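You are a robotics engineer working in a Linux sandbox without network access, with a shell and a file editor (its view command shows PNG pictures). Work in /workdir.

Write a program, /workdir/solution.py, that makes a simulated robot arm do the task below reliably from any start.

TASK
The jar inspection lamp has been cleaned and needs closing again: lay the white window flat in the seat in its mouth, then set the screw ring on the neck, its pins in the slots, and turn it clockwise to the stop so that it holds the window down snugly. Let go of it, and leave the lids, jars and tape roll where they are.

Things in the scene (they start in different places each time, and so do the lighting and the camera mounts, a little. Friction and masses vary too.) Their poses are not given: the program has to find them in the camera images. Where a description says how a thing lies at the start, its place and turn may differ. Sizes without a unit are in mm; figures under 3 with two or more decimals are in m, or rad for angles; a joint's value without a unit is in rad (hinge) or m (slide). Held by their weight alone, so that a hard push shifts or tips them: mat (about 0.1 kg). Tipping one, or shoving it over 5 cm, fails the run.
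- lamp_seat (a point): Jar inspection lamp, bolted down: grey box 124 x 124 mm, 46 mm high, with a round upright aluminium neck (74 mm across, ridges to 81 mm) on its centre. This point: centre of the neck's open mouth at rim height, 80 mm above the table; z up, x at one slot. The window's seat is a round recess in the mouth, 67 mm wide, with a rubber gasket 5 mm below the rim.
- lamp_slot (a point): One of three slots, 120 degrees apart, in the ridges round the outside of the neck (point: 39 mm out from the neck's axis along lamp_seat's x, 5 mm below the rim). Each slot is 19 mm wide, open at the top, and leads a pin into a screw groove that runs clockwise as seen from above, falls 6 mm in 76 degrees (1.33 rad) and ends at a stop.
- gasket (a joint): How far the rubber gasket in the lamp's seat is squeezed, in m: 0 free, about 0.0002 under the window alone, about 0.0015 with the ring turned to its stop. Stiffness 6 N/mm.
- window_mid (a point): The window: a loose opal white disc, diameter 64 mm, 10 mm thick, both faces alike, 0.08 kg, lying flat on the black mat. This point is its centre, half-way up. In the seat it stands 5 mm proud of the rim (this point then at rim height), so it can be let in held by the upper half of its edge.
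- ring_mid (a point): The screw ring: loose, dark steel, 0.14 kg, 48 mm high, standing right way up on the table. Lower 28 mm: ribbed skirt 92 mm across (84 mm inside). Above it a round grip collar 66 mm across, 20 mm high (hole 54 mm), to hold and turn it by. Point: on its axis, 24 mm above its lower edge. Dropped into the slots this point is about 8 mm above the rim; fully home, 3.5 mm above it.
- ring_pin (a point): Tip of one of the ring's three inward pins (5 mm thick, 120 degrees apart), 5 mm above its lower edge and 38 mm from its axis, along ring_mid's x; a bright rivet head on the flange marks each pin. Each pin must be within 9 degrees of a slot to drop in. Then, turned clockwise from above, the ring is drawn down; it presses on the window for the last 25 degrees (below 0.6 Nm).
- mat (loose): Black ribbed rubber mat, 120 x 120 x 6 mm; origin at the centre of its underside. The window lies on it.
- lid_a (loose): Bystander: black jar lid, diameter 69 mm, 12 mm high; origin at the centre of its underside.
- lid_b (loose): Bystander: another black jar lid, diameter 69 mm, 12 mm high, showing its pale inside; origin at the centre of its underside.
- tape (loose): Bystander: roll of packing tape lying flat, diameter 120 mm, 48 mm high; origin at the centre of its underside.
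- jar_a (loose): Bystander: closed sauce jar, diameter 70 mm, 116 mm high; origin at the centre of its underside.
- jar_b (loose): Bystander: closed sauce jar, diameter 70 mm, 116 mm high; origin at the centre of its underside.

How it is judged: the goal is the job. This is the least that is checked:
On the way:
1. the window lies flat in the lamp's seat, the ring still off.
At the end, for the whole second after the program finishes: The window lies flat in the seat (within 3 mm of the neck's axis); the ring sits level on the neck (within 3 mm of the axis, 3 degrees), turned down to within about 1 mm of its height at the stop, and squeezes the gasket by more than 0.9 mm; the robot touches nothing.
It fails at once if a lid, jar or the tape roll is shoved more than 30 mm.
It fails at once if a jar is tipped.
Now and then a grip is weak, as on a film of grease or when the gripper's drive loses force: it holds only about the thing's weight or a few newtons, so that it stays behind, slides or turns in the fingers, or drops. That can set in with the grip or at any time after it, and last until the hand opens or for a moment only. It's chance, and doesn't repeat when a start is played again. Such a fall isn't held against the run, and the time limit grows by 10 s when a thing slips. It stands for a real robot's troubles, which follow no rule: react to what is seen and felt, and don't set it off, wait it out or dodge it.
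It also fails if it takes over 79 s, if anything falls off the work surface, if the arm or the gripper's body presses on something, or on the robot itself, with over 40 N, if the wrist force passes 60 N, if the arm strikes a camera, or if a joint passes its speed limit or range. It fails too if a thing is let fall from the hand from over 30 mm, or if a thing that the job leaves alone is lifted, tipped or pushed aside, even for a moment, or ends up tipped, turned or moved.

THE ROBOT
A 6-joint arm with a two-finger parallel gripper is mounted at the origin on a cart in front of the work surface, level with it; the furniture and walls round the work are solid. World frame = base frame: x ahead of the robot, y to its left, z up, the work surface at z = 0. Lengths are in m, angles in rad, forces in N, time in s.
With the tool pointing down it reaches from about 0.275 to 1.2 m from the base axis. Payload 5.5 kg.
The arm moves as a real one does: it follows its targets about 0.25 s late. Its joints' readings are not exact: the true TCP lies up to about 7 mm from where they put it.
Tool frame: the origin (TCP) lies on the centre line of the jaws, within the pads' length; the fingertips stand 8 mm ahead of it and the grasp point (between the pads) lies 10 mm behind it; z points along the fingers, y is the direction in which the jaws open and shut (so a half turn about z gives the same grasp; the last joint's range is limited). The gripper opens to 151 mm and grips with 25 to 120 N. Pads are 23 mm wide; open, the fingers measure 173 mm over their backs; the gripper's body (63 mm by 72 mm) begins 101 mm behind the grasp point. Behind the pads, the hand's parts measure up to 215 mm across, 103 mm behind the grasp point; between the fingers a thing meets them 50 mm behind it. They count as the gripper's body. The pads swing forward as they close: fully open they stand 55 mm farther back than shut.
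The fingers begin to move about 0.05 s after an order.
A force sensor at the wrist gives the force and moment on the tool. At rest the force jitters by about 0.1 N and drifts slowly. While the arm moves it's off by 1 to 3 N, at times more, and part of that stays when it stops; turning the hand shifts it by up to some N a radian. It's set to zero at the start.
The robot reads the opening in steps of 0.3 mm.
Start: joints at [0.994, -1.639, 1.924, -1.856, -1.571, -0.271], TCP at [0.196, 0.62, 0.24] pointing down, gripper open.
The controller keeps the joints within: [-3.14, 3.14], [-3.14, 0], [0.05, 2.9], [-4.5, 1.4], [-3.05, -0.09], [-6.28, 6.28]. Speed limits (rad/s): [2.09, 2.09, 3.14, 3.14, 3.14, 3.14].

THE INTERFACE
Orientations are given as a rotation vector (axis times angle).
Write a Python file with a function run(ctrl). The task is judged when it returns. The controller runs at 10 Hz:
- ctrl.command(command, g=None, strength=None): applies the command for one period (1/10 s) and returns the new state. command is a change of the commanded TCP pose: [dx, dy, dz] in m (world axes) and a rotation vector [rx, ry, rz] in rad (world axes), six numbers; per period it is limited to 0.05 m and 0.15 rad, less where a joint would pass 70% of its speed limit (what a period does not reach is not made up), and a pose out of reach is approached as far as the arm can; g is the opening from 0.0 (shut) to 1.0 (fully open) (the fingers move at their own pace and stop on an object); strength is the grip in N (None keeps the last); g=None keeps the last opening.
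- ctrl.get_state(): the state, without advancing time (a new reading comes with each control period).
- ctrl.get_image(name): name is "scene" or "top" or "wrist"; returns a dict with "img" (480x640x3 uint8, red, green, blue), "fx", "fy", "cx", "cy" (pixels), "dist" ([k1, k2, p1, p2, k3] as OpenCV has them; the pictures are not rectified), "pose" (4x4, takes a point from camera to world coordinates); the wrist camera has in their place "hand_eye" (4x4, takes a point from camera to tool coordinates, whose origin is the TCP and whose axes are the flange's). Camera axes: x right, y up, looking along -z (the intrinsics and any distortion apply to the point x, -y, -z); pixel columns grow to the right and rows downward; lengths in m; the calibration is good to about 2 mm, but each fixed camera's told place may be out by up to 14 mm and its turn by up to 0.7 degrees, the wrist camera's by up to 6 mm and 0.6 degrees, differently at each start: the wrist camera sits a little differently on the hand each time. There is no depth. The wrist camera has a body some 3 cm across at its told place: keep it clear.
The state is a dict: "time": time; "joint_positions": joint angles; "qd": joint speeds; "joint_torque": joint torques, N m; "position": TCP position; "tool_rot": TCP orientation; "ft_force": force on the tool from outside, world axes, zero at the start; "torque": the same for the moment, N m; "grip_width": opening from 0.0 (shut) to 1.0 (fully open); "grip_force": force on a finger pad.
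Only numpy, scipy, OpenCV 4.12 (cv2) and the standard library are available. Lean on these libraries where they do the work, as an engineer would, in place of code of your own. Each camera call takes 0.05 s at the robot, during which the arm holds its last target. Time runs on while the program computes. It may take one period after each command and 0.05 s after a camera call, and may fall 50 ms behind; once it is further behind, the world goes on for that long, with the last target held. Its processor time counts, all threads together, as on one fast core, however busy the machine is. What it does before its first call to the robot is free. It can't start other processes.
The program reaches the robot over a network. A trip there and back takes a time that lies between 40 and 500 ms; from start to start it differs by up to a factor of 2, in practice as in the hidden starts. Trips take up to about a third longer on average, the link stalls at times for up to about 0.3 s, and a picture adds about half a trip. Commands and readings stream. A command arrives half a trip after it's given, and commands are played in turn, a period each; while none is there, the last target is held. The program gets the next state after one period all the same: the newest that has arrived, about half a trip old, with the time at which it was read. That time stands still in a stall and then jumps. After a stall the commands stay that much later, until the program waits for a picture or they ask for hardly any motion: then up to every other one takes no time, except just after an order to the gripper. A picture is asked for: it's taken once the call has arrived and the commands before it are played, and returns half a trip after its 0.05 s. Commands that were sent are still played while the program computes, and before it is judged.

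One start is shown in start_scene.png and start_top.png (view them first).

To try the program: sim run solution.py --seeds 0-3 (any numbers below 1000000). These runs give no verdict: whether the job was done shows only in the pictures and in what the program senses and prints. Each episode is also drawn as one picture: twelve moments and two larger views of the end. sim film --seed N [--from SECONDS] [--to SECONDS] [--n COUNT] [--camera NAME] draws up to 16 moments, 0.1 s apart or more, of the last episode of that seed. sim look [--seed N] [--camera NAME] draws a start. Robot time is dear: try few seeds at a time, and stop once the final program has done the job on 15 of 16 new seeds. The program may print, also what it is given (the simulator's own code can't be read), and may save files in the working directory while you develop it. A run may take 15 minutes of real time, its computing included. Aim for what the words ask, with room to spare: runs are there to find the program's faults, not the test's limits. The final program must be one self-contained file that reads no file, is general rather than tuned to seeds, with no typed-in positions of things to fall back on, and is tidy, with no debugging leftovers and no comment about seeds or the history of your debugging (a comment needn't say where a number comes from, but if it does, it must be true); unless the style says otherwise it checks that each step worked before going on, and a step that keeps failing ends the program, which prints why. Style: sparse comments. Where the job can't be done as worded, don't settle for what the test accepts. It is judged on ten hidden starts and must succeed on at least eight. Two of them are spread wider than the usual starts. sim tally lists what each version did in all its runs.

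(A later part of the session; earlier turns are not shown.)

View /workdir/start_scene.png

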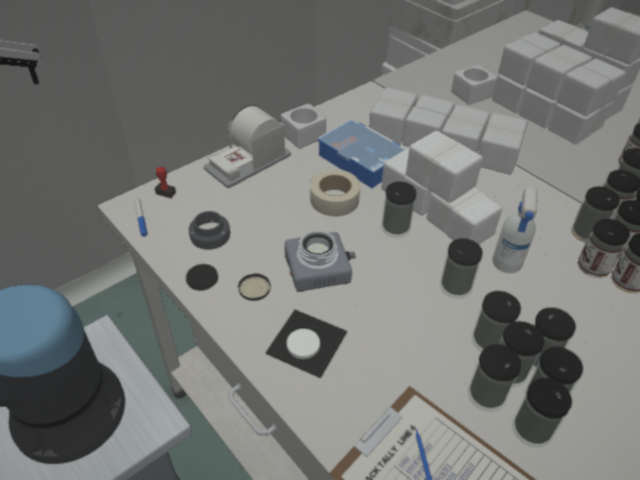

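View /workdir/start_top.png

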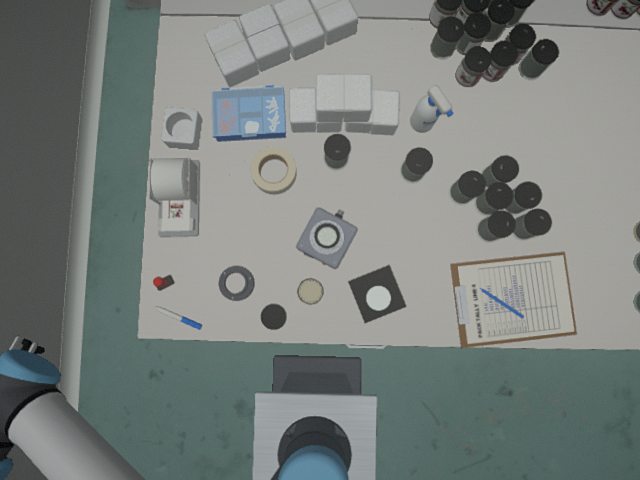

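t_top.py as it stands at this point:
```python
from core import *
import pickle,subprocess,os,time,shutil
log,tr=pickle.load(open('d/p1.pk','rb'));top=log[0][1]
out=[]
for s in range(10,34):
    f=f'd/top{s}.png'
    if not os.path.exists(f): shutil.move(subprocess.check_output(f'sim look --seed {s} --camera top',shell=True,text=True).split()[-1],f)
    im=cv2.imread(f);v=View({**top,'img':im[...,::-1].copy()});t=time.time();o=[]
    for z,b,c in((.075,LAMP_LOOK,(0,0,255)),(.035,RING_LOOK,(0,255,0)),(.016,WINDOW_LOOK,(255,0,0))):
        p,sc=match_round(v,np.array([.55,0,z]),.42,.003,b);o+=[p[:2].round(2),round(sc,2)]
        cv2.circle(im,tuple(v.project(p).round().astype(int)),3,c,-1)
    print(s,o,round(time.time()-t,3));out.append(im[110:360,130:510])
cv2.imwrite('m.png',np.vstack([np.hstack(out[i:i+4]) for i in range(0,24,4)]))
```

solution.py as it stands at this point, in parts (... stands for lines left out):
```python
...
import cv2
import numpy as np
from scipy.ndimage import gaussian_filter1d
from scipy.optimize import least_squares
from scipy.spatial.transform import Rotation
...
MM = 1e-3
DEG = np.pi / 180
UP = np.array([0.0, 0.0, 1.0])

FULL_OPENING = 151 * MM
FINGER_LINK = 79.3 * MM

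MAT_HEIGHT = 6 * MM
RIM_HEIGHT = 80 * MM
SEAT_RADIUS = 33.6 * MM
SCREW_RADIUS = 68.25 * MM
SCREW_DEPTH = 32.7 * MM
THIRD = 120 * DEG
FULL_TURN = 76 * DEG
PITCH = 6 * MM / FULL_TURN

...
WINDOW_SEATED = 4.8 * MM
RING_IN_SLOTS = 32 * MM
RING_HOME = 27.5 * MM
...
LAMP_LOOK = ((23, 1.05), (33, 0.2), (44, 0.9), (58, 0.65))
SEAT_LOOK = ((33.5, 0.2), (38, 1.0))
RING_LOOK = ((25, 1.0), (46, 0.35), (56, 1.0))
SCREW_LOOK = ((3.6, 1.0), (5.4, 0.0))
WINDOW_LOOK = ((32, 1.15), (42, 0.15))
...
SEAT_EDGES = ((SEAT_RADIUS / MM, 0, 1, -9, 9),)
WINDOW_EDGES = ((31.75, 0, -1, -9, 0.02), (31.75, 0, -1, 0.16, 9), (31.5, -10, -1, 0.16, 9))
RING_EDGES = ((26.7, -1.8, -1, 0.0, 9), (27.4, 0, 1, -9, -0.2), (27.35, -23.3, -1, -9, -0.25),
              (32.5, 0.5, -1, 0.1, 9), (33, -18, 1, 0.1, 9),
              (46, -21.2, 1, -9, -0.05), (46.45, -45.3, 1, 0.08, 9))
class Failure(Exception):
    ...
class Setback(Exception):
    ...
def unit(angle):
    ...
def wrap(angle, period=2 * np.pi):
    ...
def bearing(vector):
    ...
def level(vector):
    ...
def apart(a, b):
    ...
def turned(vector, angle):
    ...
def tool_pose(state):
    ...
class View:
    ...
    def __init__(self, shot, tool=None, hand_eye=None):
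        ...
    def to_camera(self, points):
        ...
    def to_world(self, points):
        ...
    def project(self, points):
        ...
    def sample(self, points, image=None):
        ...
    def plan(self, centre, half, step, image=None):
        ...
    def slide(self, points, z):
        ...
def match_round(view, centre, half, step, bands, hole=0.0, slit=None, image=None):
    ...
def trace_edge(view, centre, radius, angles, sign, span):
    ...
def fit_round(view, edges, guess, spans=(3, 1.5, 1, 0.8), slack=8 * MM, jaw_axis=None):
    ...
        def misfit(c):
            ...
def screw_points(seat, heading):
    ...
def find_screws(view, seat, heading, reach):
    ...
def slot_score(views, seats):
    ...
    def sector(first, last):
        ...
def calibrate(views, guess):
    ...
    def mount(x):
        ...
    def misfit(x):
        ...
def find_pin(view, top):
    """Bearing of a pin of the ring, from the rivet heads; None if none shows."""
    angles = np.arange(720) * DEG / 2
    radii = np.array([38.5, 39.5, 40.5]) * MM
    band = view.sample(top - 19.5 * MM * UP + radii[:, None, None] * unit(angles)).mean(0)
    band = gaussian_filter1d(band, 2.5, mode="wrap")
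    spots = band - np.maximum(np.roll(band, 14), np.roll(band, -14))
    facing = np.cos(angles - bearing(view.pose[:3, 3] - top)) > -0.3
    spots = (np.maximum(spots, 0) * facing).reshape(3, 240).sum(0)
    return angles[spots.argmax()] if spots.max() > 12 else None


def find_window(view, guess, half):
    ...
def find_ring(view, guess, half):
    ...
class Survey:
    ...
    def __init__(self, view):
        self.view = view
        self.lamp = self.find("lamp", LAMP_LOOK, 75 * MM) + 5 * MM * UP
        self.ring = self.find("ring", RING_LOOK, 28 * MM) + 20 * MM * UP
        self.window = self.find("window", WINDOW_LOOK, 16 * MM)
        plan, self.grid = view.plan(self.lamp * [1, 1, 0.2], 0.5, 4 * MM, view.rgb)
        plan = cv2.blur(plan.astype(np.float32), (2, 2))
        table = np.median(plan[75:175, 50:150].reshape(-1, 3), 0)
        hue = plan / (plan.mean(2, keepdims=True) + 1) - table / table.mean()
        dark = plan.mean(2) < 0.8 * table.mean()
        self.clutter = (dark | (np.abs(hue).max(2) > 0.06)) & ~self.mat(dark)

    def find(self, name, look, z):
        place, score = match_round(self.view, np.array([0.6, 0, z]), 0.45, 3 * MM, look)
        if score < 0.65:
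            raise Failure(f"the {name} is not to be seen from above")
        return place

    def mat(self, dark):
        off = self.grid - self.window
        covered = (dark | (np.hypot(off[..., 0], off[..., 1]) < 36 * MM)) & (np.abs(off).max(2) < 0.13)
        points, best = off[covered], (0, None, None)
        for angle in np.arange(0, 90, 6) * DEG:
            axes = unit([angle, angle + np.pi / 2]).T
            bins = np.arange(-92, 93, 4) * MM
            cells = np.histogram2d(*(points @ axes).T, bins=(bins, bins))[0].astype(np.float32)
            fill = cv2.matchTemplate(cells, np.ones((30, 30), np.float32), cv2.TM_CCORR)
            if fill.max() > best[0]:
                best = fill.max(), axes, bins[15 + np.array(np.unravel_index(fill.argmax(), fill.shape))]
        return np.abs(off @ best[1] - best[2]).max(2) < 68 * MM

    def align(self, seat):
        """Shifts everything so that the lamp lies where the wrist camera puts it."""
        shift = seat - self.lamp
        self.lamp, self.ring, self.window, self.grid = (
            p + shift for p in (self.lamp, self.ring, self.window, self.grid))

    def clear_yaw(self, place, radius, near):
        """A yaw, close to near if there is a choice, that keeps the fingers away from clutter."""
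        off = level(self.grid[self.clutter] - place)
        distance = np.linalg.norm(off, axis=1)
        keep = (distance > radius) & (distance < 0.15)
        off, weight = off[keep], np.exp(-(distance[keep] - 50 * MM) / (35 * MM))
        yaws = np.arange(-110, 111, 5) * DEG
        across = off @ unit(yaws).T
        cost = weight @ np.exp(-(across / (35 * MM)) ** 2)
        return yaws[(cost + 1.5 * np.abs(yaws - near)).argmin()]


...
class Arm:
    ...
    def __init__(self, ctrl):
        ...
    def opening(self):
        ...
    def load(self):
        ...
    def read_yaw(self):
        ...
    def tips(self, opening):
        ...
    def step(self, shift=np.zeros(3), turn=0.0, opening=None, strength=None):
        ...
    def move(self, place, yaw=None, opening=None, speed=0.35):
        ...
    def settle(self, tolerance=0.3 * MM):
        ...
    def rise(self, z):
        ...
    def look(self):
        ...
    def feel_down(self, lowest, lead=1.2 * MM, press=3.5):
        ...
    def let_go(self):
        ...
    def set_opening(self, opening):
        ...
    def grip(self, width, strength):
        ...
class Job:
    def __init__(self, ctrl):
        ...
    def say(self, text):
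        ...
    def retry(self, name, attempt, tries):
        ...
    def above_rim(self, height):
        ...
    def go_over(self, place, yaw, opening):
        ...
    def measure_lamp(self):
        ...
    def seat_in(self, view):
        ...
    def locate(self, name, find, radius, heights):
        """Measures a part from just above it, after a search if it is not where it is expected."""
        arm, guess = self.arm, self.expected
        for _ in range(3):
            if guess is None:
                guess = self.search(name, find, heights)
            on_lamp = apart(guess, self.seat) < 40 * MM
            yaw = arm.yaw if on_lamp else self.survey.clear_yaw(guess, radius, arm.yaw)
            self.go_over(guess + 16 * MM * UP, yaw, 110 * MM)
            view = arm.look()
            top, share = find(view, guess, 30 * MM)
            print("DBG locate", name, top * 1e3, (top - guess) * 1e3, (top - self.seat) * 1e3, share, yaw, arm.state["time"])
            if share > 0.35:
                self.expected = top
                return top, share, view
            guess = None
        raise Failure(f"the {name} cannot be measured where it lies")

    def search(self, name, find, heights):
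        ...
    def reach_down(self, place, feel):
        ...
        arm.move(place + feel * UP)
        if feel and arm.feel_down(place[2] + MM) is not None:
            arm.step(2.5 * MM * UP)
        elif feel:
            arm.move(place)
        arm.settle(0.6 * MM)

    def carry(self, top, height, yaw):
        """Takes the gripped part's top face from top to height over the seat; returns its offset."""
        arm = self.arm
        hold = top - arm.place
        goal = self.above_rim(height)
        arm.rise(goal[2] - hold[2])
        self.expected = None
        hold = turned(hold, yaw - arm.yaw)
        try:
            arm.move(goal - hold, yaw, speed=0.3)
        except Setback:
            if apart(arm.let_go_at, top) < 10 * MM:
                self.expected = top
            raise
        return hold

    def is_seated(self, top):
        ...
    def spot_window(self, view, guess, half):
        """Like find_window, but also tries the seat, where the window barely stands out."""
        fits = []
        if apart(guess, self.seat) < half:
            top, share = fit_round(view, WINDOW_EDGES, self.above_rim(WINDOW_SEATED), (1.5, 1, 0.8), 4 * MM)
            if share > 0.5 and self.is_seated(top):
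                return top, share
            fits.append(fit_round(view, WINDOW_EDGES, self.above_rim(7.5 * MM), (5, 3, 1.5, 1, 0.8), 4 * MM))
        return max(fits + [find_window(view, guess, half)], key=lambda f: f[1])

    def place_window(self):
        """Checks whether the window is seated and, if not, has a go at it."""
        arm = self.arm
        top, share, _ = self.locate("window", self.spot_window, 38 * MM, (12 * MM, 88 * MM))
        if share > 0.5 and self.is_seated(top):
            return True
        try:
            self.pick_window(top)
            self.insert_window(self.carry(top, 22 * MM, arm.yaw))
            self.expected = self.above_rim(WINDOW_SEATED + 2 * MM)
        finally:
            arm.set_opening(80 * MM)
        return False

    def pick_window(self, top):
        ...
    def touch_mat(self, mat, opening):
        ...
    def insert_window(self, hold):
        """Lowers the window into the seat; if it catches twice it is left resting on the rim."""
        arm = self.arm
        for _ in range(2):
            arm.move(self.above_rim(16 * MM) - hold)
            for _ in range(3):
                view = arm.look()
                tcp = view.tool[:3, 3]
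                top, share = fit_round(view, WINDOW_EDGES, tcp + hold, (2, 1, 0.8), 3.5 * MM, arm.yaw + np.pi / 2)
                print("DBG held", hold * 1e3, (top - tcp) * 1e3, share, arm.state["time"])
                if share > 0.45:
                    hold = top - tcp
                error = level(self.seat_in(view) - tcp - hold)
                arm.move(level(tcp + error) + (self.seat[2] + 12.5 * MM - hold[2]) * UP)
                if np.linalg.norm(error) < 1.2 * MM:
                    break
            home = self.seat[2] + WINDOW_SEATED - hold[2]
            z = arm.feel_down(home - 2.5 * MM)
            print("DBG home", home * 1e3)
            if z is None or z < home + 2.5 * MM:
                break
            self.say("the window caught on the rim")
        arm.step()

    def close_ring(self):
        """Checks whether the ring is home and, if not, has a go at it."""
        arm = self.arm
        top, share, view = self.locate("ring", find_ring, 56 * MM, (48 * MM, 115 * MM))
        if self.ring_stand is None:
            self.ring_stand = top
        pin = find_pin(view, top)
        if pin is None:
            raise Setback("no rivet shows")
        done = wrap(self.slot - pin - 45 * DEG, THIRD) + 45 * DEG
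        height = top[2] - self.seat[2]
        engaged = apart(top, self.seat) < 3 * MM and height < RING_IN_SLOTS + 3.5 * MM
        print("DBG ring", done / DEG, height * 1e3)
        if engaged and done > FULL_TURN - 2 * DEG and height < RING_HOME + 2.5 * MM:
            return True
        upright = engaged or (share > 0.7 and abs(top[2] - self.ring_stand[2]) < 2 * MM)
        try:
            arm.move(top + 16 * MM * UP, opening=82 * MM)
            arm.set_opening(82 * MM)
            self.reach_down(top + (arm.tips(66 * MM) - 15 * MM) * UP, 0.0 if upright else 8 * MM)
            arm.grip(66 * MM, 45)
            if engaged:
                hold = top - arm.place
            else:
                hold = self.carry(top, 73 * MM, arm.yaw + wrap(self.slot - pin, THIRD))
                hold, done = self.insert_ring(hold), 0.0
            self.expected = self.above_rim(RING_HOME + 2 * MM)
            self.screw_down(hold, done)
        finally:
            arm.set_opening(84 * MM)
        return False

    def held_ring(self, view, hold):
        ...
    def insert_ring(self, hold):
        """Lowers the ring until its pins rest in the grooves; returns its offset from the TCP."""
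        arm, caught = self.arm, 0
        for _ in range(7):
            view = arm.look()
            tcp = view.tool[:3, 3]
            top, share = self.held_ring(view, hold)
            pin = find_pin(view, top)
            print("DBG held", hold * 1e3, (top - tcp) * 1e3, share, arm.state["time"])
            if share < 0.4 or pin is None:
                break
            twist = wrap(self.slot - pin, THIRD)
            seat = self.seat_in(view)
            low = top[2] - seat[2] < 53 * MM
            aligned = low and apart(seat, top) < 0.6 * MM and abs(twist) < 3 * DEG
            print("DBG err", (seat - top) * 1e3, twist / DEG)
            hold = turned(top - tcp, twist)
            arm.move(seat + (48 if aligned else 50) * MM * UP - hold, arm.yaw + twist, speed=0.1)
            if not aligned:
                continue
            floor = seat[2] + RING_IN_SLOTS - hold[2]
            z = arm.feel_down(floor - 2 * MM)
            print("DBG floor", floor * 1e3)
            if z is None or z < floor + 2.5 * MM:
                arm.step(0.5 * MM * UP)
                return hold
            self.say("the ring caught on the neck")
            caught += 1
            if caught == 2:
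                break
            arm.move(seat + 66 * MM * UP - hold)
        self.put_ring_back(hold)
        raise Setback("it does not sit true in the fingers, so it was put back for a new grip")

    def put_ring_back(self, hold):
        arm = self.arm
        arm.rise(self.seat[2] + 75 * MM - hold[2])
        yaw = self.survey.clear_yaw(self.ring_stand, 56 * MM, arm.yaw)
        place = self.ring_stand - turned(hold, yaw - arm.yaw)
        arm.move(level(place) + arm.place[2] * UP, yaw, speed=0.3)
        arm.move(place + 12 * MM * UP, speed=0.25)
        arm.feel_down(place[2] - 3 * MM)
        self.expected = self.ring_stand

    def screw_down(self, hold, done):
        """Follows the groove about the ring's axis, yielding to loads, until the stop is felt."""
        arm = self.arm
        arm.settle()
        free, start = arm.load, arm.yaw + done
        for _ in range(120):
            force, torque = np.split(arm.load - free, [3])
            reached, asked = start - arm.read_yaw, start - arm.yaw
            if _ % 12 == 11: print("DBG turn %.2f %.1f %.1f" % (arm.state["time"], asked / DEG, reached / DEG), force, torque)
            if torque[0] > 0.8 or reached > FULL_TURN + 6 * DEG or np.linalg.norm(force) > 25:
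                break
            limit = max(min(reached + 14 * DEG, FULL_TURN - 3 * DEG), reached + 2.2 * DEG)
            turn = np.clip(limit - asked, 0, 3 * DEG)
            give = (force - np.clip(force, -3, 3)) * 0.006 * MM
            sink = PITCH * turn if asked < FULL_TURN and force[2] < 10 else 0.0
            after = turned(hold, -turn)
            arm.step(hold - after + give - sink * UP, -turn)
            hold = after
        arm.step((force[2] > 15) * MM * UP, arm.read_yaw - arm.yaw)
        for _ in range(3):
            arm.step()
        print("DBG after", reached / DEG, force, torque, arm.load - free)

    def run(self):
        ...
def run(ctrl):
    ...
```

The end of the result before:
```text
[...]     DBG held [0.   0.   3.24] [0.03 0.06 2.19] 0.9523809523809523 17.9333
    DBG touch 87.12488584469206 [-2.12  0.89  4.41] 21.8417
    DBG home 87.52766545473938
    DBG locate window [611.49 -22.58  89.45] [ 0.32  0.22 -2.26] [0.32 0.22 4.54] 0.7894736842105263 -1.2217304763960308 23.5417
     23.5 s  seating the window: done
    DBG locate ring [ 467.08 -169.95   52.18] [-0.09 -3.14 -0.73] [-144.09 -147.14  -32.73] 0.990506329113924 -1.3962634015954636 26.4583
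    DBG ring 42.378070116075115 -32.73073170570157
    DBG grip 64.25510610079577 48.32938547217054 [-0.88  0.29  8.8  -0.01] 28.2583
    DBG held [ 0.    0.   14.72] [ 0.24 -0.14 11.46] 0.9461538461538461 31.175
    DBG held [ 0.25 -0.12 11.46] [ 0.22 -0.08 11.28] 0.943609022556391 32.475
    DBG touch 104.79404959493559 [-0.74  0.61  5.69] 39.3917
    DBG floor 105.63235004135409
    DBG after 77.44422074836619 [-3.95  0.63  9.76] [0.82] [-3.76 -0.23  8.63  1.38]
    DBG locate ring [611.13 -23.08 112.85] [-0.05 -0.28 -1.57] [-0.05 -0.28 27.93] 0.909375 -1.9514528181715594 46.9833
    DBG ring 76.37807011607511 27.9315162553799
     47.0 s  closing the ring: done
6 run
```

```bash
cd /workdir; python3 - <<'E'
s=open('solution.py').read()
def R(a,b):
    global s
    assert a in s,a
    s=s.replace(a,b)
R("""            raise Setback("no rivet shows")""","""            arm.move(arm.place, arm.yaw - np.copysign(0.7, arm.yaw))
            raise Setback("no rivet shows")""")
R("""        upright = engaged or (share > 0.7 and abs(top[2] - self.ring_stand[2]) < 2 * MM)
        try:
            arm.move(top + 16 * MM * UP, opening=82 * MM)""","""        upright = engaged or (share > 0.7 and abs(top[2] - self.ring_stand[2]) < 2 * MM)
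        try:
            arm.move(top + 16 * MM * UP, max(arm.yaw, -2.5), 82 * MM)""")
R("    return angles[spots.argmax()] if","""    print("DBG pin", spots.max(), np.roll(spots, -spots.argmax())[20:-20].max())
    return angles[spots.argmax()] if""")
open('solution.py','w').write(s)
E
cat > stA.py <<'E'

_iw=Job.insert_window; N=[0]
def iw(self,hold):
    N[0]+=1;arm=self.arm
    if N[0]==1:
        spot=level(self.survey.window+self.seat)/2
        g=self.survey.grid[self.survey.clutter]
        c=[level(self.seat)+r*unit(a) for r in(.13,.16) for a in np.arange(0,6.28,.2)]
        c=[p for p in c if apart(p,self.survey.window)>.12]
        spot=max(c,key=lambda p:np.linalg.norm(level(g-p),axis=1).min())
        p=spot+(self.seat[2]-.07)*UP-hold
        arm.move(level(p)+arm.place[2]*UP);arm.move(p+.003*UP);arm.feel_down(p[2]-.003);arm.set_opening(.08);arm.let_go_at=arm.let_go_at+[.03,-.04,0]
        print('STAGED',spot*1e3);raise Setback('staged on table')
    if N[0]==2:
        p=self.above_rim(.0125)+[.003,.003,0]-hold
        arm.move(p);arm.feel_down(p[2]-.005);arm.set_opening(.08);raise Setback('staged askew')
    _iw(self,hold)
Job.insert_window=iw
Job.close_ring=lambda s:True
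E
cat > stB.py <<'E'

_ir=Job.insert_ring; _sd=Job.screw_down; N=[0,0]
def ir(self,hold):
    N[0]+=1;arm=self.arm
    if N[0]==1:
        p=self.above_rim(.051)+[OFF,0,0]-hold
        arm.move(p,arm.yaw-.7);arm.feel_down(p[2]-.02);arm.set_opening(.084);raise Setback('staged misaligned')
    return _ir(self,hold)
def sd(self,hold,done):
    global FULL_TURN
    N[1]+=1
    if N[1]==1:
        for i in range(12): self.arm.step(-PITCH*3*DEG*UP,-3*DEG)
        self.arm.settle();return
    _sd(self,hold,done)
Job.insert_ring=ir;Job.screw_down=sd;OFF=0.0
E
cat solution.py stA.py dbg_tail.py > stage.py; sim run stage.py --seeds 30 | grep -vE 'screws|turn|err'; cat solution.py stB.py dbg_tail.py > stage.py; sim run stage.py --seeds 31 | grep -vE 'screws|err'
```

```text
seed 30: ran (51.06 s, 0.3 s of it while the program computed)
  peaks (forces smoothed over 0.04 s; joint_speed as a share of its limit): {'wrist_N': 23.59, 'joint_speed': 0.44}
  printed:
    DBG file d/r44242.pk
    DBG cal [554.15  -8.72  80.57 107.08  -7.52  -5.63   0.36   5.74  -0.81  -0.76  -6.4 ] 0.25986075026926475 [4, 4] [103, -2]
      6.9 s  measuring the lamp: done
    DBG locate window [463.95 151.91  16.74] [-0.2   4.63  0.17] [-90.2  160.63 -63.83] 1.0 -1.3962634015954636 10.0917
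    DBG touch 7.7520868496658295 [-4.35 -0.02  7.66] 13.3917
    DBG reach 11.41902176232196
    DBG grip 61.46140583554378 34.69808042049408 [-5.34  0.08 12.89  0.01] 14.8917
    DBG touch 12.84090525735034 [-0.44  0.48  4.41] 19.6917
    STAGED [ 655.7  -132.36    0.  ]
     20.3 s  seating the window: staged on table
    DBG search [(array([ 655.48, -131.63,    7.44]), 0.732824427480916), (array([ 658.62, -147.73,   80.57]), 0.1590909090909091)]
    DBG locate window [ 656.12 -131.94   10.12] [ 0.64 -0.31  2.68] [ 101.97 -123.22  -70.45] 0.7777777777777778 -1.7453292519943295 25.8167
    DBG grip 61.74077586206897 36.53631113469601 [-1.13  0.45  7.31 -0.01] 29.4167
    DBG touch 91.08434384222635 [-0.42  0.36  3.64] 33.2167
     33.8 s  seating the window: staged askew
    DBG search [(array([556.12,  -6.47,  87.31]), 0.7818181818181819), (array([556.12,  -6.47,  87.31]), 0.7818181818181819)]
    DBG locate window [557.11  -5.2   86.72] [ 1.    1.27 -0.6 ] [2.96 3.52 6.15] 0.6544117647058824 -1.7453292519943293 38.0333
    DBG grip 61.74077586206897 40.74024975299835 [-5.24 -6.74  3.39  0.04] 43.0333
    DBG held [ 0.    0.   -0.46] [ 0.21 -0.16 -3.96] 0.7924528301886793 44.4583
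    DBG touch 88.586277021383 [-0.72 -0.32  3.58] 48.0583
    DBG home 89.32450699413462
    DBG locate window [554.86  -9.35  84.54] [ 0.71 -0.63 -2.83] [ 0.71 -0.63  3.97] 0.7761194029850746 -0.6997696692393627 49.6833
     49.7 s  seating the window: done
     49.7 s  closing the ring: done
seed 30 drawn, picture: /workdir/pics/film_35_30.png
1 run
seed 31: ran (76.62 s)
  peaks (forces smoothed over 0.04 s; joint_speed as a share of its limit): {'wrist_N': 30.55, 'joint_speed': 0.44}
  printed:
    DBG file d/r33087.pk
    DBG cal [ 614.06  -44.77   83.3  6240.01    6.78    0.8     0.48   -1.64   -3.26   -2.23   -8.21] 0.29501749590152004 [4, 4] [80, -2]
      6.9 s  measuring the lamp: done
    DBG locate window [ 479.98 -232.86   18.77] [-2.08 -2.09 -0.53] [-134.08 -188.09  -64.53] 0.9453125 -1.2217304763960306 10.2417
    DBG touch 7.766417499701309 [-5.48  3.84 12.94] 13.6417
    DBG reach 9.39850032769902
    DBG grip 61.74077586206897 34.23672750592232 [-5.61  4.81 14.22 -0.  ] 15.1417
    DBG held [0.   0.   1.31] [-0.08  0.14  0.21] 0.9405940594059405 18.1583
    DBG touch 87.06724204321182 [-2.03  0.33  3.6 ] 22.2583
    DBG home 87.89736970488381
    DBG locate window [614.51 -44.76  87.52] [ 0.45  0.01 -2.58] [0.45 0.01 4.22] 0.7984496124031008 -1.2217304763960306 24.1083
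     24.1 s  seating the window: done
    DBG locate ring [480.04 262.94  50.77] [ 0.98  1.71 -0.53] [-134.02  307.71  -32.53] 0.9875 -1.5707963267948966 27.4667
    DBG pin 153.24316 2.6234894
    DBG ring 70.02634875217062 -32.533374364012126
    DBG grip 64.25510610079577 48.15309127763612 [-0.95 -0.42  9.32  0.01] 29.3667
    DBG touch 109.85907425619169 [0.31 0.94 4.05] 38.0667
     38.6 s  closing the ring: staged misaligned
    DBG search [(array([636.14, -49.61,  61.52]), 0.11148648648648649), (array([613.9 , -44.78, 122.38]), 0.9434628975265018)]
    DBG locate ring [614.23 -44.99 122.1 ] [ 0.33 -0.21 -0.27] [ 0.17 -0.22 38.8 ] 0.9621451104100947 -3.1430010803128927 42.7333
    DBG pin 160.38173 1.3654251
    DBG ring 40.0263487521706 38.79913920629244
    DBG grip 64.25510610079577 48.22710922929218 [ 0.8  -0.8   3.4  -0.02] 48.825
    DBG pin 82.488716 7.761244
    DBG held [ 0.    0.   12.79] [ 0.03 -0.08 12.26] 0.9239543726235742 51.1333
    DBG pin 82.768906 6.183731
    DBG held [ 0.03 -0.08 12.26] [ 0.09 -0.05 12.1 ] 0.9467680608365019 52.5667
    DBG touch 102.64807774267257 [-0.48  0.4   3.97] 59.775
    DBG floor 103.20551521418123
    DBG locate ring [614.22 -44.85 112.36] [ 0.16 -0.07 -0.44] [ 0.16 -0.07 29.06] 0.9558359621451105 -2.428807212482718 63.8583
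    DBG pin 81.11498 1.2305298
    DBG ring 36.0263487521706 29.05693917802629
    DBG grip 64.25510610079577 47.48374832602124 [-0.09 -0.23  4.85 -0.01] 65.7667
    DBG turn 69.35 68.2 56.9 [-0.7  -0.83  3.24] [0.05]
    DBG turn 70.55 76.1 74.3 [-5.41 -0.59  9.68] [0.14]
    DBG after 77.2511823087448 [-6.8   2.13 10.36] [1.05] [-7.04  1.87  9.78  1.46]
    DBG locate ring [613.92 -44.87 111.23] [-0.14 -0.09 -1.57] [-0.14 -0.09 27.93] 0.9588607594936709 -3.148265412890802 75.2583
    DBG pin 80.768555 1.2313309
    DBG ring 76.0263487521706 27.929472199795164
     75.3 s  closing the ring: done
seed 31 drawn, picture: /workdir/pics/film_36_31.png
1 run
```

```bash
cd /workdir; python3 - <<'E'
s=open('solution.py').read()
def R(a,b):
    global s
    assert a in s,a
    s=s.replace(a,b)
def B(a,b,n):
    global s
    i=s.index(a);j=s.index(b,i);s=s[:i]+n+s[j:]
R("""        self.clutter = (dark | (np.abs(hue).max(2) > 0.06)) & ~self.mat(dark)
""","""        off_mat = ~self.mat(dark)
        self.dark = dark & off_mat
        self.clutter = (dark | (np.abs(hue).max(2) > 0.06)) & off_mat
""")
R("""    def clear_yaw(""",'''    def may_pass_jar(self, start):
        """Whether anything dark stands close to the way from start to the lamp."""
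        way, off = level(self.lamp - start), level(self.grid[self.dark] - start)
        off = off[(np.linalg.norm(off, axis=1) > 58 * MM) & (np.linalg.norm(off - way, axis=1) > 95 * MM)]
        along = np.clip(off @ way / (way @ way + 1e-9), 0, 1)
        return (np.linalg.norm(off - along[:, None] * way, axis=1) < 80 * MM).sum() > 3

    def clear_yaw(''')
B("    def carry(","        self.expected = None\n        hold",'''    def carry_height(self, start, tall, clearance):
        """Height over the rim for the top of a part on its way between start and the lamp."""
        if self.survey.may_pass_jar(start):
            clearance = JAR_HEIGHT - RIM_HEIGHT + 8 * MM
        return tall + clearance

    def carry(self, top, tall, clearance, yaw):
        """Takes the gripped part from top to above the seat; returns its offset from the TCP."""
        arm = self.arm
        hold = top - arm.place
        goal = self.above_rim(self.carry_height(top, tall, clearance))
        arm.rise(goal[2] - hold[2])
''')
R("self.carry(top, 22 * MM, arm.yaw)","self.carry(top, 10 * MM, 12 * MM, arm.yaw)")
R("self.carry(top, 73 * MM, arm.yaw","self.carry(top, 48 * MM, 25 * MM, arm.yaw")
R("arm.rise(self.seat[2] + 75 * MM - hold[2])","arm.rise(self.seat[2] + self.carry_height(self.ring_stand, 48 * MM, 25 * MM) - hold[2])")
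R("MAT_HEIGHT = 6 * MM\n","MAT_HEIGHT = 6 * MM\nJAR_HEIGHT = 116 * MM\n")
R("""                arm.step(0.5 * MM * UP)
                return hold""","""                arm.step(0.5 * MM * UP)
                arm.settle()
                return hold""")
R("""        arm.settle()
        free, start""","""        free, start""")
R("""height < RING_HOME + 2.5 * MM:
""","""height < RING_HOME + 2.5 * MM:
            self.say(f"the ring is turned {done / DEG:.1f} degrees, its top {height / MM:.1f} mm over the rim")
""")
R("""        if share > 0.5 and self.is_seated(top):
            return True
""","""        if share > 0.5 and self.is_seated(top):
            self.say(f"the window lies {apart(top, self.seat) / MM:.1f} mm off the axis, "
                     f"its top {(top[2] - self.seat[2]) / MM:.1f} mm over the rim")
            return True
""")
R("""        for _ in range(3):
            arm.step()
        print("DBG after",""","""        for _ in range(3):
            arm.step()
        self.say("the stop was felt" if torque[0] > 0.8 else "the turn ended short of the stop")
        print("DBG after",""")
R('''    def mat(self, dark):
''','''    def mat(self, dark):
        """The cells of the square mat under the window."""
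''')
open('debug_version.py','w').write(s)
s=''.join(l for l in s.splitlines(True) if 'DBG' not in l)
open('solution.py','w').write(s)
E
python3 -m pyflakes solution.py 2>&1 | head; awk 'length>112' solution.py; sed -n '/^class Survey/,$p' solution.py
python3 - <<'E'
from solution import *
import pickle
top=pickle.load(open('d/p1.pk','rb'))[0][0][1]
for s in range(10,34):
    S=Survey(View({**top,'img':cv2.imread(f'd/top{s}.png')[...,::-1].copy()}));print(s,int(S.may_pass_jar(S.window)),int(S.may_pass_jar(S.ring)),end=' | ')
E
```

```text
        white = np.median(view.plan(centre, 18 * MM, 3 * MM, blue)[0]) > 0.96 * np.percentile(blue[::8, ::8], 70)
                top, share = fit_round(view, WINDOW_EDGES, tcp + hold, (2, 1, 0.8), 3.5 * MM, arm.yaw + np.pi / 2)
class Survey:
    """Rough places of the parts, and of the clutter round them, from the overhead camera."""

    def __init__(self, view):
        self.view = view
        self.lamp = self.find("lamp", LAMP_LOOK, 75 * MM) + 5 * MM * UP
        self.ring = self.find("ring", RING_LOOK, 28 * MM) + 20 * MM * UP
        self.window = self.find("window", WINDOW_LOOK, 16 * MM)
        plan, self.grid = view.plan(self.lamp * [1, 1, 0.2], 0.5, 4 * MM, view.rgb)
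        plan = cv2.blur(plan.astype(np.float32), (2, 2))
        table = np.median(plan[75:175, 50:150].reshape(-1, 3), 0)
        hue = plan / (plan.mean(2, keepdims=True) + 1) - table / table.mean()
        dark = plan.mean(2) < 0.8 * table.mean()
        off_mat = ~self.mat(dark)
        self.dark = dark & off_mat
        self.clutter = (dark | (np.abs(hue).max(2) > 0.06)) & off_mat

    def find(self, name, look, z):
        place, score = match_round(self.view, np.array([0.6, 0, z]), 0.45, 3 * MM, look)
        if score < 0.65:
            raise Failure(f"the {name} is not to be seen from above")
        return place

    def mat(self, dark):
        """The cells of the square mat under the window."""
        off = self.grid - self.window
        covered = (dark | (np.hypot(off[..., 0], off[..., 1]) < 36 * MM)) & (np.abs(off).max(2) < 0.13)
        points, best = off[covered], (0, None, None)
        for angle in np.arange(0, 90, 6) * DEG:
            axes = unit([angle, angle + np.pi / 2]).T
            bins = np.arange(-92, 93, 4) * MM
            cells = np.histogram2d(*(points @ axes).T, bins=(bins, bins))[0].astype(np.float32)
            fill = cv2.matchTemplate(cells, np.ones((30, 30), np.float32), cv2.TM_CCORR)
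            if fill.max() > best[0]:
                best = fill.max(), axes, bins[15 + np.array(np.unravel_index(fill.argmax(), fill.shape))]
        return np.abs(off @ best[1] - best[2]).max(2) < 68 * MM

    def align(self, seat):
        """Shifts everything so that the lamp lies where the wrist camera puts it."""
        shift = seat - self.lamp
        self.lamp, self.ring, self.window, self.grid = (
            p + shift for p in (self.lamp, self.ring, self.window, self.grid))

    def may_pass_jar(self, start):
        """Whether anything dark stands close to the way from start to the lamp."""
        way, off = level(self.lamp - start), level(self.grid[self.dark] - start)
        off = off[(np.linalg.norm(off, axis=1) > 58 * MM) & (np.linalg.norm(off - way, axis=1) > 95 * MM)]
        along = np.clip(off @ way / (way @ way + 1e-9), 0, 1)
        return (np.linalg.norm(off - along[:, None] * way, axis=1) < 80 * MM).sum() > 3

    def clear_yaw(self, place, radius, near):
        """A yaw, close to near if there is a choice, that keeps the fingers away from clutter."""
        off = level(self.grid[self.clutter] - place)
        distance = np.linalg.norm(off, axis=1)
        keep = (distance > radius) & (distance < 0.15)
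        off, weight = off[keep], np.exp(-(distance[keep] - 50 * MM) / (35 * MM))
        yaws = np.arange(-110, 111, 5) * DEG
        across = off @ unit(yaws).T
        cost = weight @ np.exp(-(across / (35 * MM)) ** 2)
        return yaws[(cost + 1.5 * np.abs(yaws - near)).argmin()]


# ---------------------------------------------------------------- arm

class Arm:
    """The arm with its tool pointing down; place and yaw are the commanded pose."""

    def __init__(self, ctrl):
        self.ctrl = ctrl
        self.state = ctrl.get_state()
        self.place = np.array(self.state["position"])
        self.yaw = float(bearing(tool_pose(self.state)[:3, 0]))
        self.hand_eye = None
        self.reach = 8 * MM
        self.holding = None
        self.let_go_at = self.place

    @property
    def opening(self):
        return self.state["grip_width"] * FULL_OPENING

    @property
    def load(self):
        return np.r_[self.state["ft_force"], self.state["torque"][2]]

    @property
    def read_yaw(self):
        return self.yaw + wrap(float(bearing(tool_pose(self.state)[:3, 0])) - self.yaw)

    def tips(self, opening):
        """How far the fingertips stand ahead of the TCP."""
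        return self.reach - FINGER_LINK + np.sqrt(FINGER_LINK ** 2 - (opening / 2) ** 2)

    def step(self, shift=np.zeros(3), turn=0.0, opening=None, strength=None):
        g = None if opening is None else opening / FULL_OPENING
        self.state = self.ctrl.command([*shift, 0.0, 0.0, turn], g, strength)
        self.place = self.place + shift
        self.yaw += turn
        if self.holding and self.opening < self.holding - 4 * MM:
            self.let_go()
            raise Setback("it slipped out of the fingers")

    def move(self, place, yaw=None, opening=None, speed=0.35):
        shift = place - self.place
        turn = 0.0 if yaw is None else yaw - self.yaw
        length = np.linalg.norm(shift)
        swing = abs(wrap(bearing(place) - bearing(self.place)))
        periods = max(length / (0.1 * speed), abs(turn) / 0.145, (abs(turn) + swing) / 0.18, swing / 0.1)
        ramp = int(np.clip(np.ceil(2 * periods), 1, 4))
        profile = np.convolve(np.ones(max(1, int(np.ceil(periods)))), np.ones(ramp))
        for k, share in enumerate(profile / profile.sum()):
            self.step(shift * share, turn * share, opening if k == 0 else None)

    def settle(self, tolerance=0.3 * MM):
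        for _ in range(25):
            self.step()
            short = self.state["position"][2] - self.place[2]
            if short > 0.7 * MM and self.load[2] > 25:
                self.step((short + 2 * MM) * UP)
                raise Setback("the hand met something on its way down")
            if (np.linalg.norm(self.state["position"] - self.place) < tolerance
                    and abs(self.read_yaw - self.yaw) < 12 * tolerance):
                return
        self.place, self.yaw = np.array(self.state["position"]), self.read_yaw

    def rise(self, z):
        if z > self.place[2]:
            self.move(level(self.place) + z * UP, speed=0.25)

    def look(self):
        self.settle()
        shot = self.ctrl.get_image("wrist")
        self.state = self.ctrl.get_state()
        return View(shot, tool_pose(self.state), self.hand_eye)

    def feel_down(self, lowest, lead=1.2 * MM, press=3.5):
        """Lowers the tool until it meets something and backs off; returns that height, or None.

        The arm is stiff and its readings are late, so the target is never more than lead
        below the last height reported free.
        """
        self.settle()
        free = self.load
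        for _ in range(150):
            z = self.state["position"][2]
            force = (self.load - free)[:3]
            if force[2] > press or np.linalg.norm(force) > 3 * press:
                self.step((z + 0.3 * MM - self.place[2]) * UP)
                return z
            if z < lowest:
                break
            self.step(np.clip(z - lead - self.place[2], -lead / 3, 0) * UP)
        return None

    def let_go(self):
        if self.holding:
            self.holding, self.let_go_at = None, np.array(self.state["position"])

    def set_opening(self, opening):
        self.let_go()
        self.step(opening=opening)
        for _ in range(25):
            if abs(self.opening - opening) < 2 * MM:
                return
            self.step()

    def grip(self, width, strength):
        self.step(opening=width - 13 * MM, strength=strength)
        steady = 0
        for _ in range(20):
            before, then = self.opening, self.state["time"]
            self.step()
            if self.state["time"] > then and self.opening < width + 3 * MM:
                steady = steady + 1 if abs(self.opening - before) < 0.2 * MM else 0
            if steady >= 2:
                break
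        if not -7 * MM < self.opening - width < 3 * MM:
            raise Setback("the fingers did not close on it")
        if self.state["grip_force"] < 0.5 * strength:
            raise Setback("the grip is too weak")
        self.holding = min(self.opening, width - 3 * MM)


# ---------------------------------------------------------------- the job

class Job:
    def __init__(self, ctrl):
        self.arm = Arm(ctrl)
        self.survey = Survey(View(ctrl.get_image("top")))
        self.seat = self.slot = None
        self.lamp_yaws = [(1.25, -1.25), (-1.9, 0.5), (0.0, 2.4)]
        self.tips_known = False
        self.expected = self.ring_stand = None

    def say(self, text):
        print(f"{self.arm.state['time']:5.1f} s  {text}")

    def retry(self, name, attempt, tries):
        for _ in range(tries):
            try:
                if attempt():
                    self.say(f"{name}: done")
                    return
            except Setback as why:
                self.say(f"{name}: {why}")
        raise Failure(f"{name} did not work in {tries} tries")

    def above_rim(self, height):
        return self.seat + height * UP

    def go_over(self, place, yaw, opening):
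        """Moves the empty hand to place, over the lamp's height on the way."""
        arm = self.arm
        if apart(place, arm.place) > 30 * MM:
            safe = max(self.seat[2] + 55 * MM, arm.place[2])
            arm.rise(safe)
            arm.move(level(place) + max(safe, place[2]) * UP, yaw, opening)
        arm.move(place, yaw, opening, speed=0.25)

    def measure_lamp(self):
        arm, views = self.arm, []
        place = self.survey.lamp + 22 * MM * UP
        if apart(place, arm.place) > 30 * MM:
            arm.move(place + 50 * MM * UP, speed=0.42)
        for yaw in self.lamp_yaws.pop(0):
            arm.move(place, yaw)
            views.append(arm.look())
        self.survey.align(match_round(views[0], self.survey.lamp, 50 * MM, 1.5 * MM, SEAT_LOOK, 28 * MM)[0])
        self.seat, self.slot, arm.hand_eye = calibrate(views, self.survey.lamp)
        self.survey.align(self.seat)
        return True

    def seat_in(self, view):
        """The seat as this view shows it, which takes out the play in the arm's joints."""
        seen, screws = find_screws(view, self.seat, self.slot, 2 * MM)
        off = screws - screw_points(self.seat, self.slot)[seen]
        off = off[np.linalg.norm(off, axis=1) < 1.6 * MM]
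        return self.seat + (np.median(off, 0) if len(off) else 0)

    def locate(self, name, find, radius, heights):
        """Measures a part from just above it, after a search if it is not where it is expected."""
        arm, guess = self.arm, self.expected
        for _ in range(3):
            if guess is None:
                guess = self.search(name, find, heights)
            on_lamp = apart(guess, self.seat) < 40 * MM
            yaw = arm.yaw if on_lamp else self.survey.clear_yaw(guess, radius, arm.yaw)
            self.go_over(guess + 16 * MM * UP, yaw, 110 * MM)
            view = arm.look()
            top, share = find(view, guess, 30 * MM)
            if share > 0.35:
                self.expected = top
                return top, share, view
            guess = None
        raise Failure(f"the {name} cannot be measured where it lies")

    def search(self, name, find, heights):
        """Finds a part from high above, starting where it left the hand."""
        arm = self.arm
        arm.rise(self.seat[2] + 70 * MM)
        for dx, dy in ((0, 0), (-0.09, 0), (0.09, 0), (0, 0.2), (0, -0.2)):
            x, y, _ = arm.let_go_at
            place = np.array([max(x + dx, 0.33), y + dy, self.seat[2] + 0.14])
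            arm.move(place, 0.0 if dx or dy else arm.yaw, FULL_OPENING)
            view = arm.look()
            fits = [find(view, level(place) + self.above_rim(h - RIM_HEIGHT) * UP, 0.18)
                    for h in heights]
            top, share = max(fits, key=lambda f: f[1])
            if share > 0.4:
                return top
        raise Failure(f"the {name} is lost, or does not lie upright")

    def reach_down(self, place, feel):
        """Lowers the open fingers to place; the last stretch, of length feel, by touch."""
        arm = self.arm
        arm.move(place + feel * UP)
        if feel and arm.feel_down(place[2] + MM) is not None:
            arm.step(2.5 * MM * UP)
        elif feel:
            arm.move(place)
        arm.settle(0.6 * MM)

    def carry_height(self, start, tall, clearance):
        """Height over the rim for the top of a part on its way between start and the lamp."""
        if self.survey.may_pass_jar(start):
            clearance = JAR_HEIGHT - RIM_HEIGHT + 8 * MM
        return tall + clearance

    def carry(self, top, tall, clearance, yaw):
        """Takes the gripped part from top to above the seat; returns its offset from the TCP."""
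        arm = self.arm
        hold = top - arm.place
        goal = self.above_rim(self.carry_height(top, tall, clearance))
        arm.rise(goal[2] - hold[2])
        self.expected = None
        hold = turned(hold, yaw - arm.yaw)
        try:
            arm.move(goal - hold, yaw, speed=0.3)
        except Setback:
            if apart(arm.let_go_at, top) < 10 * MM:
                self.expected = top
            raise
        return hold

    def is_seated(self, top):
        return apart(top, self.seat) < 2 * MM and -2.3 * MM < top[2] - self.seat[2] - WINDOW_SEATED < 1.3 * MM

    def spot_window(self, view, guess, half):
        """Like find_window, but also tries the seat, where the window barely stands out."""
        fits = []
        if apart(guess, self.seat) < half:
            top, share = fit_round(view, WINDOW_EDGES, self.above_rim(WINDOW_SEATED), (1.5, 1, 0.8), 4 * MM)
            if share > 0.5 and self.is_seated(top):
                return top, share
            fits.append(fit_round(view, WINDOW_EDGES, self.above_rim(7.5 * MM), (5, 3, 1.5, 1, 0.8), 4 * MM))
        return max(fits + [find_window(view, guess, half)], key=lambda f: f[1])

    def place_window(self):
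        """Checks whether the window is seated and, if not, has a go at it."""
        arm = self.arm
        top, share, _ = self.locate("window", self.spot_window, 38 * MM, (12 * MM, 88 * MM))
        if share > 0.5 and self.is_seated(top):
            self.say(f"the window lies {apart(top, self.seat) / MM:.1f} mm off the axis, "
                     f"its top {(top[2] - self.seat[2]) / MM:.1f} mm over the rim")
            return True
        try:
            self.pick_window(top)
            self.insert_window(self.carry(top, 10 * MM, 12 * MM, arm.yaw))
            self.expected = self.above_rim(WINDOW_SEATED + 2 * MM)
        finally:
            arm.set_opening(80 * MM)
        return False

    def pick_window(self, top):
        arm, opening = self.arm, 78 * MM
        yaw, tip_z = arm.yaw, top[2] - 4.4 * MM
        if apart(top, self.seat) < 20 * MM:
            # Askew on the rim: jaws that close along its slope set it level.
            yaw += wrap(bearing(top - self.seat) + np.pi / 2 - yaw, np.pi)
            tip_z = max(self.seat[2] + 1.5 * MM, top[2] - 5.5 * MM)
        arm.move(top + 16 * MM * UP, yaw, opening)
        arm.set_opening(opening)
        feel = max(top[2] - tip_z, 0) if self.tips_known else 0.0
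        if not self.tips_known:
            self.touch_mat(top - 10 * MM * UP, opening)
        self.reach_down(level(top) + (tip_z + arm.tips(62 * MM)) * UP, feel)
        arm.grip(64 * MM, 35)

    def touch_mat(self, mat, opening):
        """Finds the fingertips' height in the camera's reckoning."""
        arm = self.arm
        if abs(mat[2] - self.above_rim(MAT_HEIGHT - RIM_HEIGHT)[2]) > 2.5 * MM:
            raise Setback("the window does not show at the height of the mat")
        arm.move(level(mat) + (MAT_HEIGHT + arm.tips(opening) + 8 * MM) * UP)
        z = arm.feel_down(arm.place[2] - 17 * MM)
        if z is None:
            raise Setback("the mat was not felt")
        arm.reach += z + 0.15 * MM - mat[2] - arm.tips(opening)
        self.tips_known = True

    def insert_window(self, hold):
        """Lowers the window into the seat; if it catches twice it is left resting on the rim."""
        arm = self.arm
        for _ in range(2):
            arm.move(self.above_rim(16 * MM) - hold)
            for _ in range(3):
                view = arm.look()
                tcp = view.tool[:3, 3]
                top, share = fit_round(view, WINDOW_EDGES, tcp + hold, (2, 1, 0.8), 3.5 * MM, arm.yaw + np.pi / 2)
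                if share > 0.45:
                    hold = top - tcp
                error = level(self.seat_in(view) - tcp - hold)
                arm.move(level(tcp + error) + (self.seat[2] + 12.5 * MM - hold[2]) * UP)
                if np.linalg.norm(error) < 1.2 * MM:
                    break
            home = self.seat[2] + WINDOW_SEATED - hold[2]
            z = arm.feel_down(home - 2.5 * MM)
            if z is None or z < home + 2.5 * MM:
                break
            self.say("the window caught on the rim")
        arm.step()

    def close_ring(self):
        """Checks whether the ring is home and, if not, has a go at it."""
        arm = self.arm
        top, share, view = self.locate("ring", find_ring, 56 * MM, (48 * MM, 115 * MM))
        if self.ring_stand is None:
            self.ring_stand = top
        pin = find_pin(view, top)
        if pin is None:
            arm.move(arm.place, arm.yaw - np.copysign(0.7, arm.yaw))
            raise Setback("no rivet shows")
        done = wrap(self.slot - pin - 45 * DEG, THIRD) + 45 * DEG
        height = top[2] - self.seat[2]
        engaged = apart(top, self.seat) < 3 * MM and height < RING_IN_SLOTS + 3.5 * MM
        if engaged and done > FULL_TURN - 2 * DEG and height < RING_HOME + 2.5 * MM:
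            self.say(f"the ring is turned {done / DEG:.1f} degrees, its top {height / MM:.1f} mm over the rim")
            return True
        upright = engaged or (share > 0.7 and abs(top[2] - self.ring_stand[2]) < 2 * MM)
        try:
            arm.move(top + 16 * MM * UP, max(arm.yaw, -2.5), 82 * MM)
            arm.set_opening(82 * MM)
            self.reach_down(top + (arm.tips(66 * MM) - 15 * MM) * UP, 0.0 if upright else 8 * MM)
            arm.grip(66 * MM, 45)
            if engaged:
                hold = top - arm.place
            else:
                hold = self.carry(top, 48 * MM, 25 * MM, arm.yaw + wrap(self.slot - pin, THIRD))
                hold, done = self.insert_ring(hold), 0.0
            self.expected = self.above_rim(RING_HOME + 2 * MM)
            self.screw_down(hold, done)
        finally:
            arm.set_opening(84 * MM)
        return False

    def held_ring(self, view, hold):
        """Top centre of the ring in the fingers, where it may have slid down, and the share seen."""
        fits = []
        for slid in (0, 5, 10, 14):
            guess = view.tool[:3, 3] + hold - slid * MM * UP
            fits.append(fit_round(view, RING_EDGES, guess, (3, 1.2, 0.8), 5 * MM, self.arm.yaw + np.pi / 2))
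            if fits[-1][1] > 0.7:
                break
        return max(fits, key=lambda f: f[1])

    def insert_ring(self, hold):
        """Lowers the ring until its pins rest in the grooves; returns its offset from the TCP."""
        arm, caught = self.arm, 0
        for _ in range(7):
            view = arm.look()
            tcp = view.tool[:3, 3]
            top, share = self.held_ring(view, hold)
            pin = find_pin(view, top)
            if share < 0.4 or pin is None:
                break
            twist = wrap(self.slot - pin, THIRD)
            seat = self.seat_in(view)
            low = top[2] - seat[2] < 53 * MM
            aligned = low and apart(seat, top) < 0.6 * MM and abs(twist) < 3 * DEG
            hold = turned(top - tcp, twist)
            arm.move(seat + (48 if aligned else 50) * MM * UP - hold, arm.yaw + twist, speed=0.1)
            if not aligned:
                continue
            floor = seat[2] + RING_IN_SLOTS - hold[2]
            z = arm.feel_down(floor - 2 * MM)
            if z is None or z < floor + 2.5 * MM:
                arm.step(0.5 * MM * UP)
                arm.settle()
                return hold
            self.say("the ring caught on the neck")
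            caught += 1
            if caught == 2:
                break
            arm.move(seat + 66 * MM * UP - hold)
        self.put_ring_back(hold)
        raise Setback("it does not sit true in the fingers, so it was put back for a new grip")

    def put_ring_back(self, hold):
        arm = self.arm
        arm.rise(self.seat[2] + self.carry_height(self.ring_stand, 48 * MM, 25 * MM) - hold[2])
        yaw = self.survey.clear_yaw(self.ring_stand, 56 * MM, arm.yaw)
        place = self.ring_stand - turned(hold, yaw - arm.yaw)
        arm.move(level(place) + arm.place[2] * UP, yaw, speed=0.3)
        arm.move(place + 12 * MM * UP, speed=0.25)
        arm.feel_down(place[2] - 3 * MM)
        self.expected = self.ring_stand

    def screw_down(self, hold, done):
        """Follows the groove about the ring's axis, yielding to loads, until the stop is felt."""
        arm = self.arm
        free, start = arm.load, arm.yaw + done
        for _ in range(120):
            force, torque = np.split(arm.load - free, [3])
            reached, asked = start - arm.read_yaw, start - arm.yaw
            if torque[0] > 0.8 or reached > FULL_TURN + 6 * DEG or np.linalg.norm(force) > 25:
                break
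            limit = max(min(reached + 14 * DEG, FULL_TURN - 3 * DEG), reached + 2.2 * DEG)
            turn = np.clip(limit - asked, 0, 3 * DEG)
            give = (force - np.clip(force, -3, 3)) * 0.006 * MM
            sink = PITCH * turn if asked < FULL_TURN and force[2] < 10 else 0.0
            after = turned(hold, -turn)
            arm.step(hold - after + give - sink * UP, -turn)
            hold = after
        arm.step((force[2] > 15) * MM * UP, arm.read_yaw - arm.yaw)
        for _ in range(3):
            arm.step()
        self.say("the stop was felt" if torque[0] > 0.8 else "the turn ended short of the stop")

    def run(self):
        self.retry("measuring the lamp", self.measure_lamp, 3)
        self.expected = self.survey.window
        self.retry("seating the window", self.place_window, 6)
        self.expected = self.survey.ring
        self.retry("closing the ring", self.close_ring, 7)


def run(ctrl):
    try:
        Job(ctrl).run()
    except Failure as why:
        print("Stopped:", why)
10 0 1 | 11 1 0 | 12 0 0 | 13 0 0 | 14 0 0 | 15 0 1 | 16 0 0 | 17 0 0 | 18 1 0 | 19 0 0 | 20 0 0 | 21 0 0 | 22 1 0 | 23 0 1 | 24 0 0 | 25 0 1 | 26 0 0 | 27 1 0 | 28 0 0 | 29 0 1 | 30 0 0 | 31 0 0 | 32 0 0 | 33 0 0 |
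```

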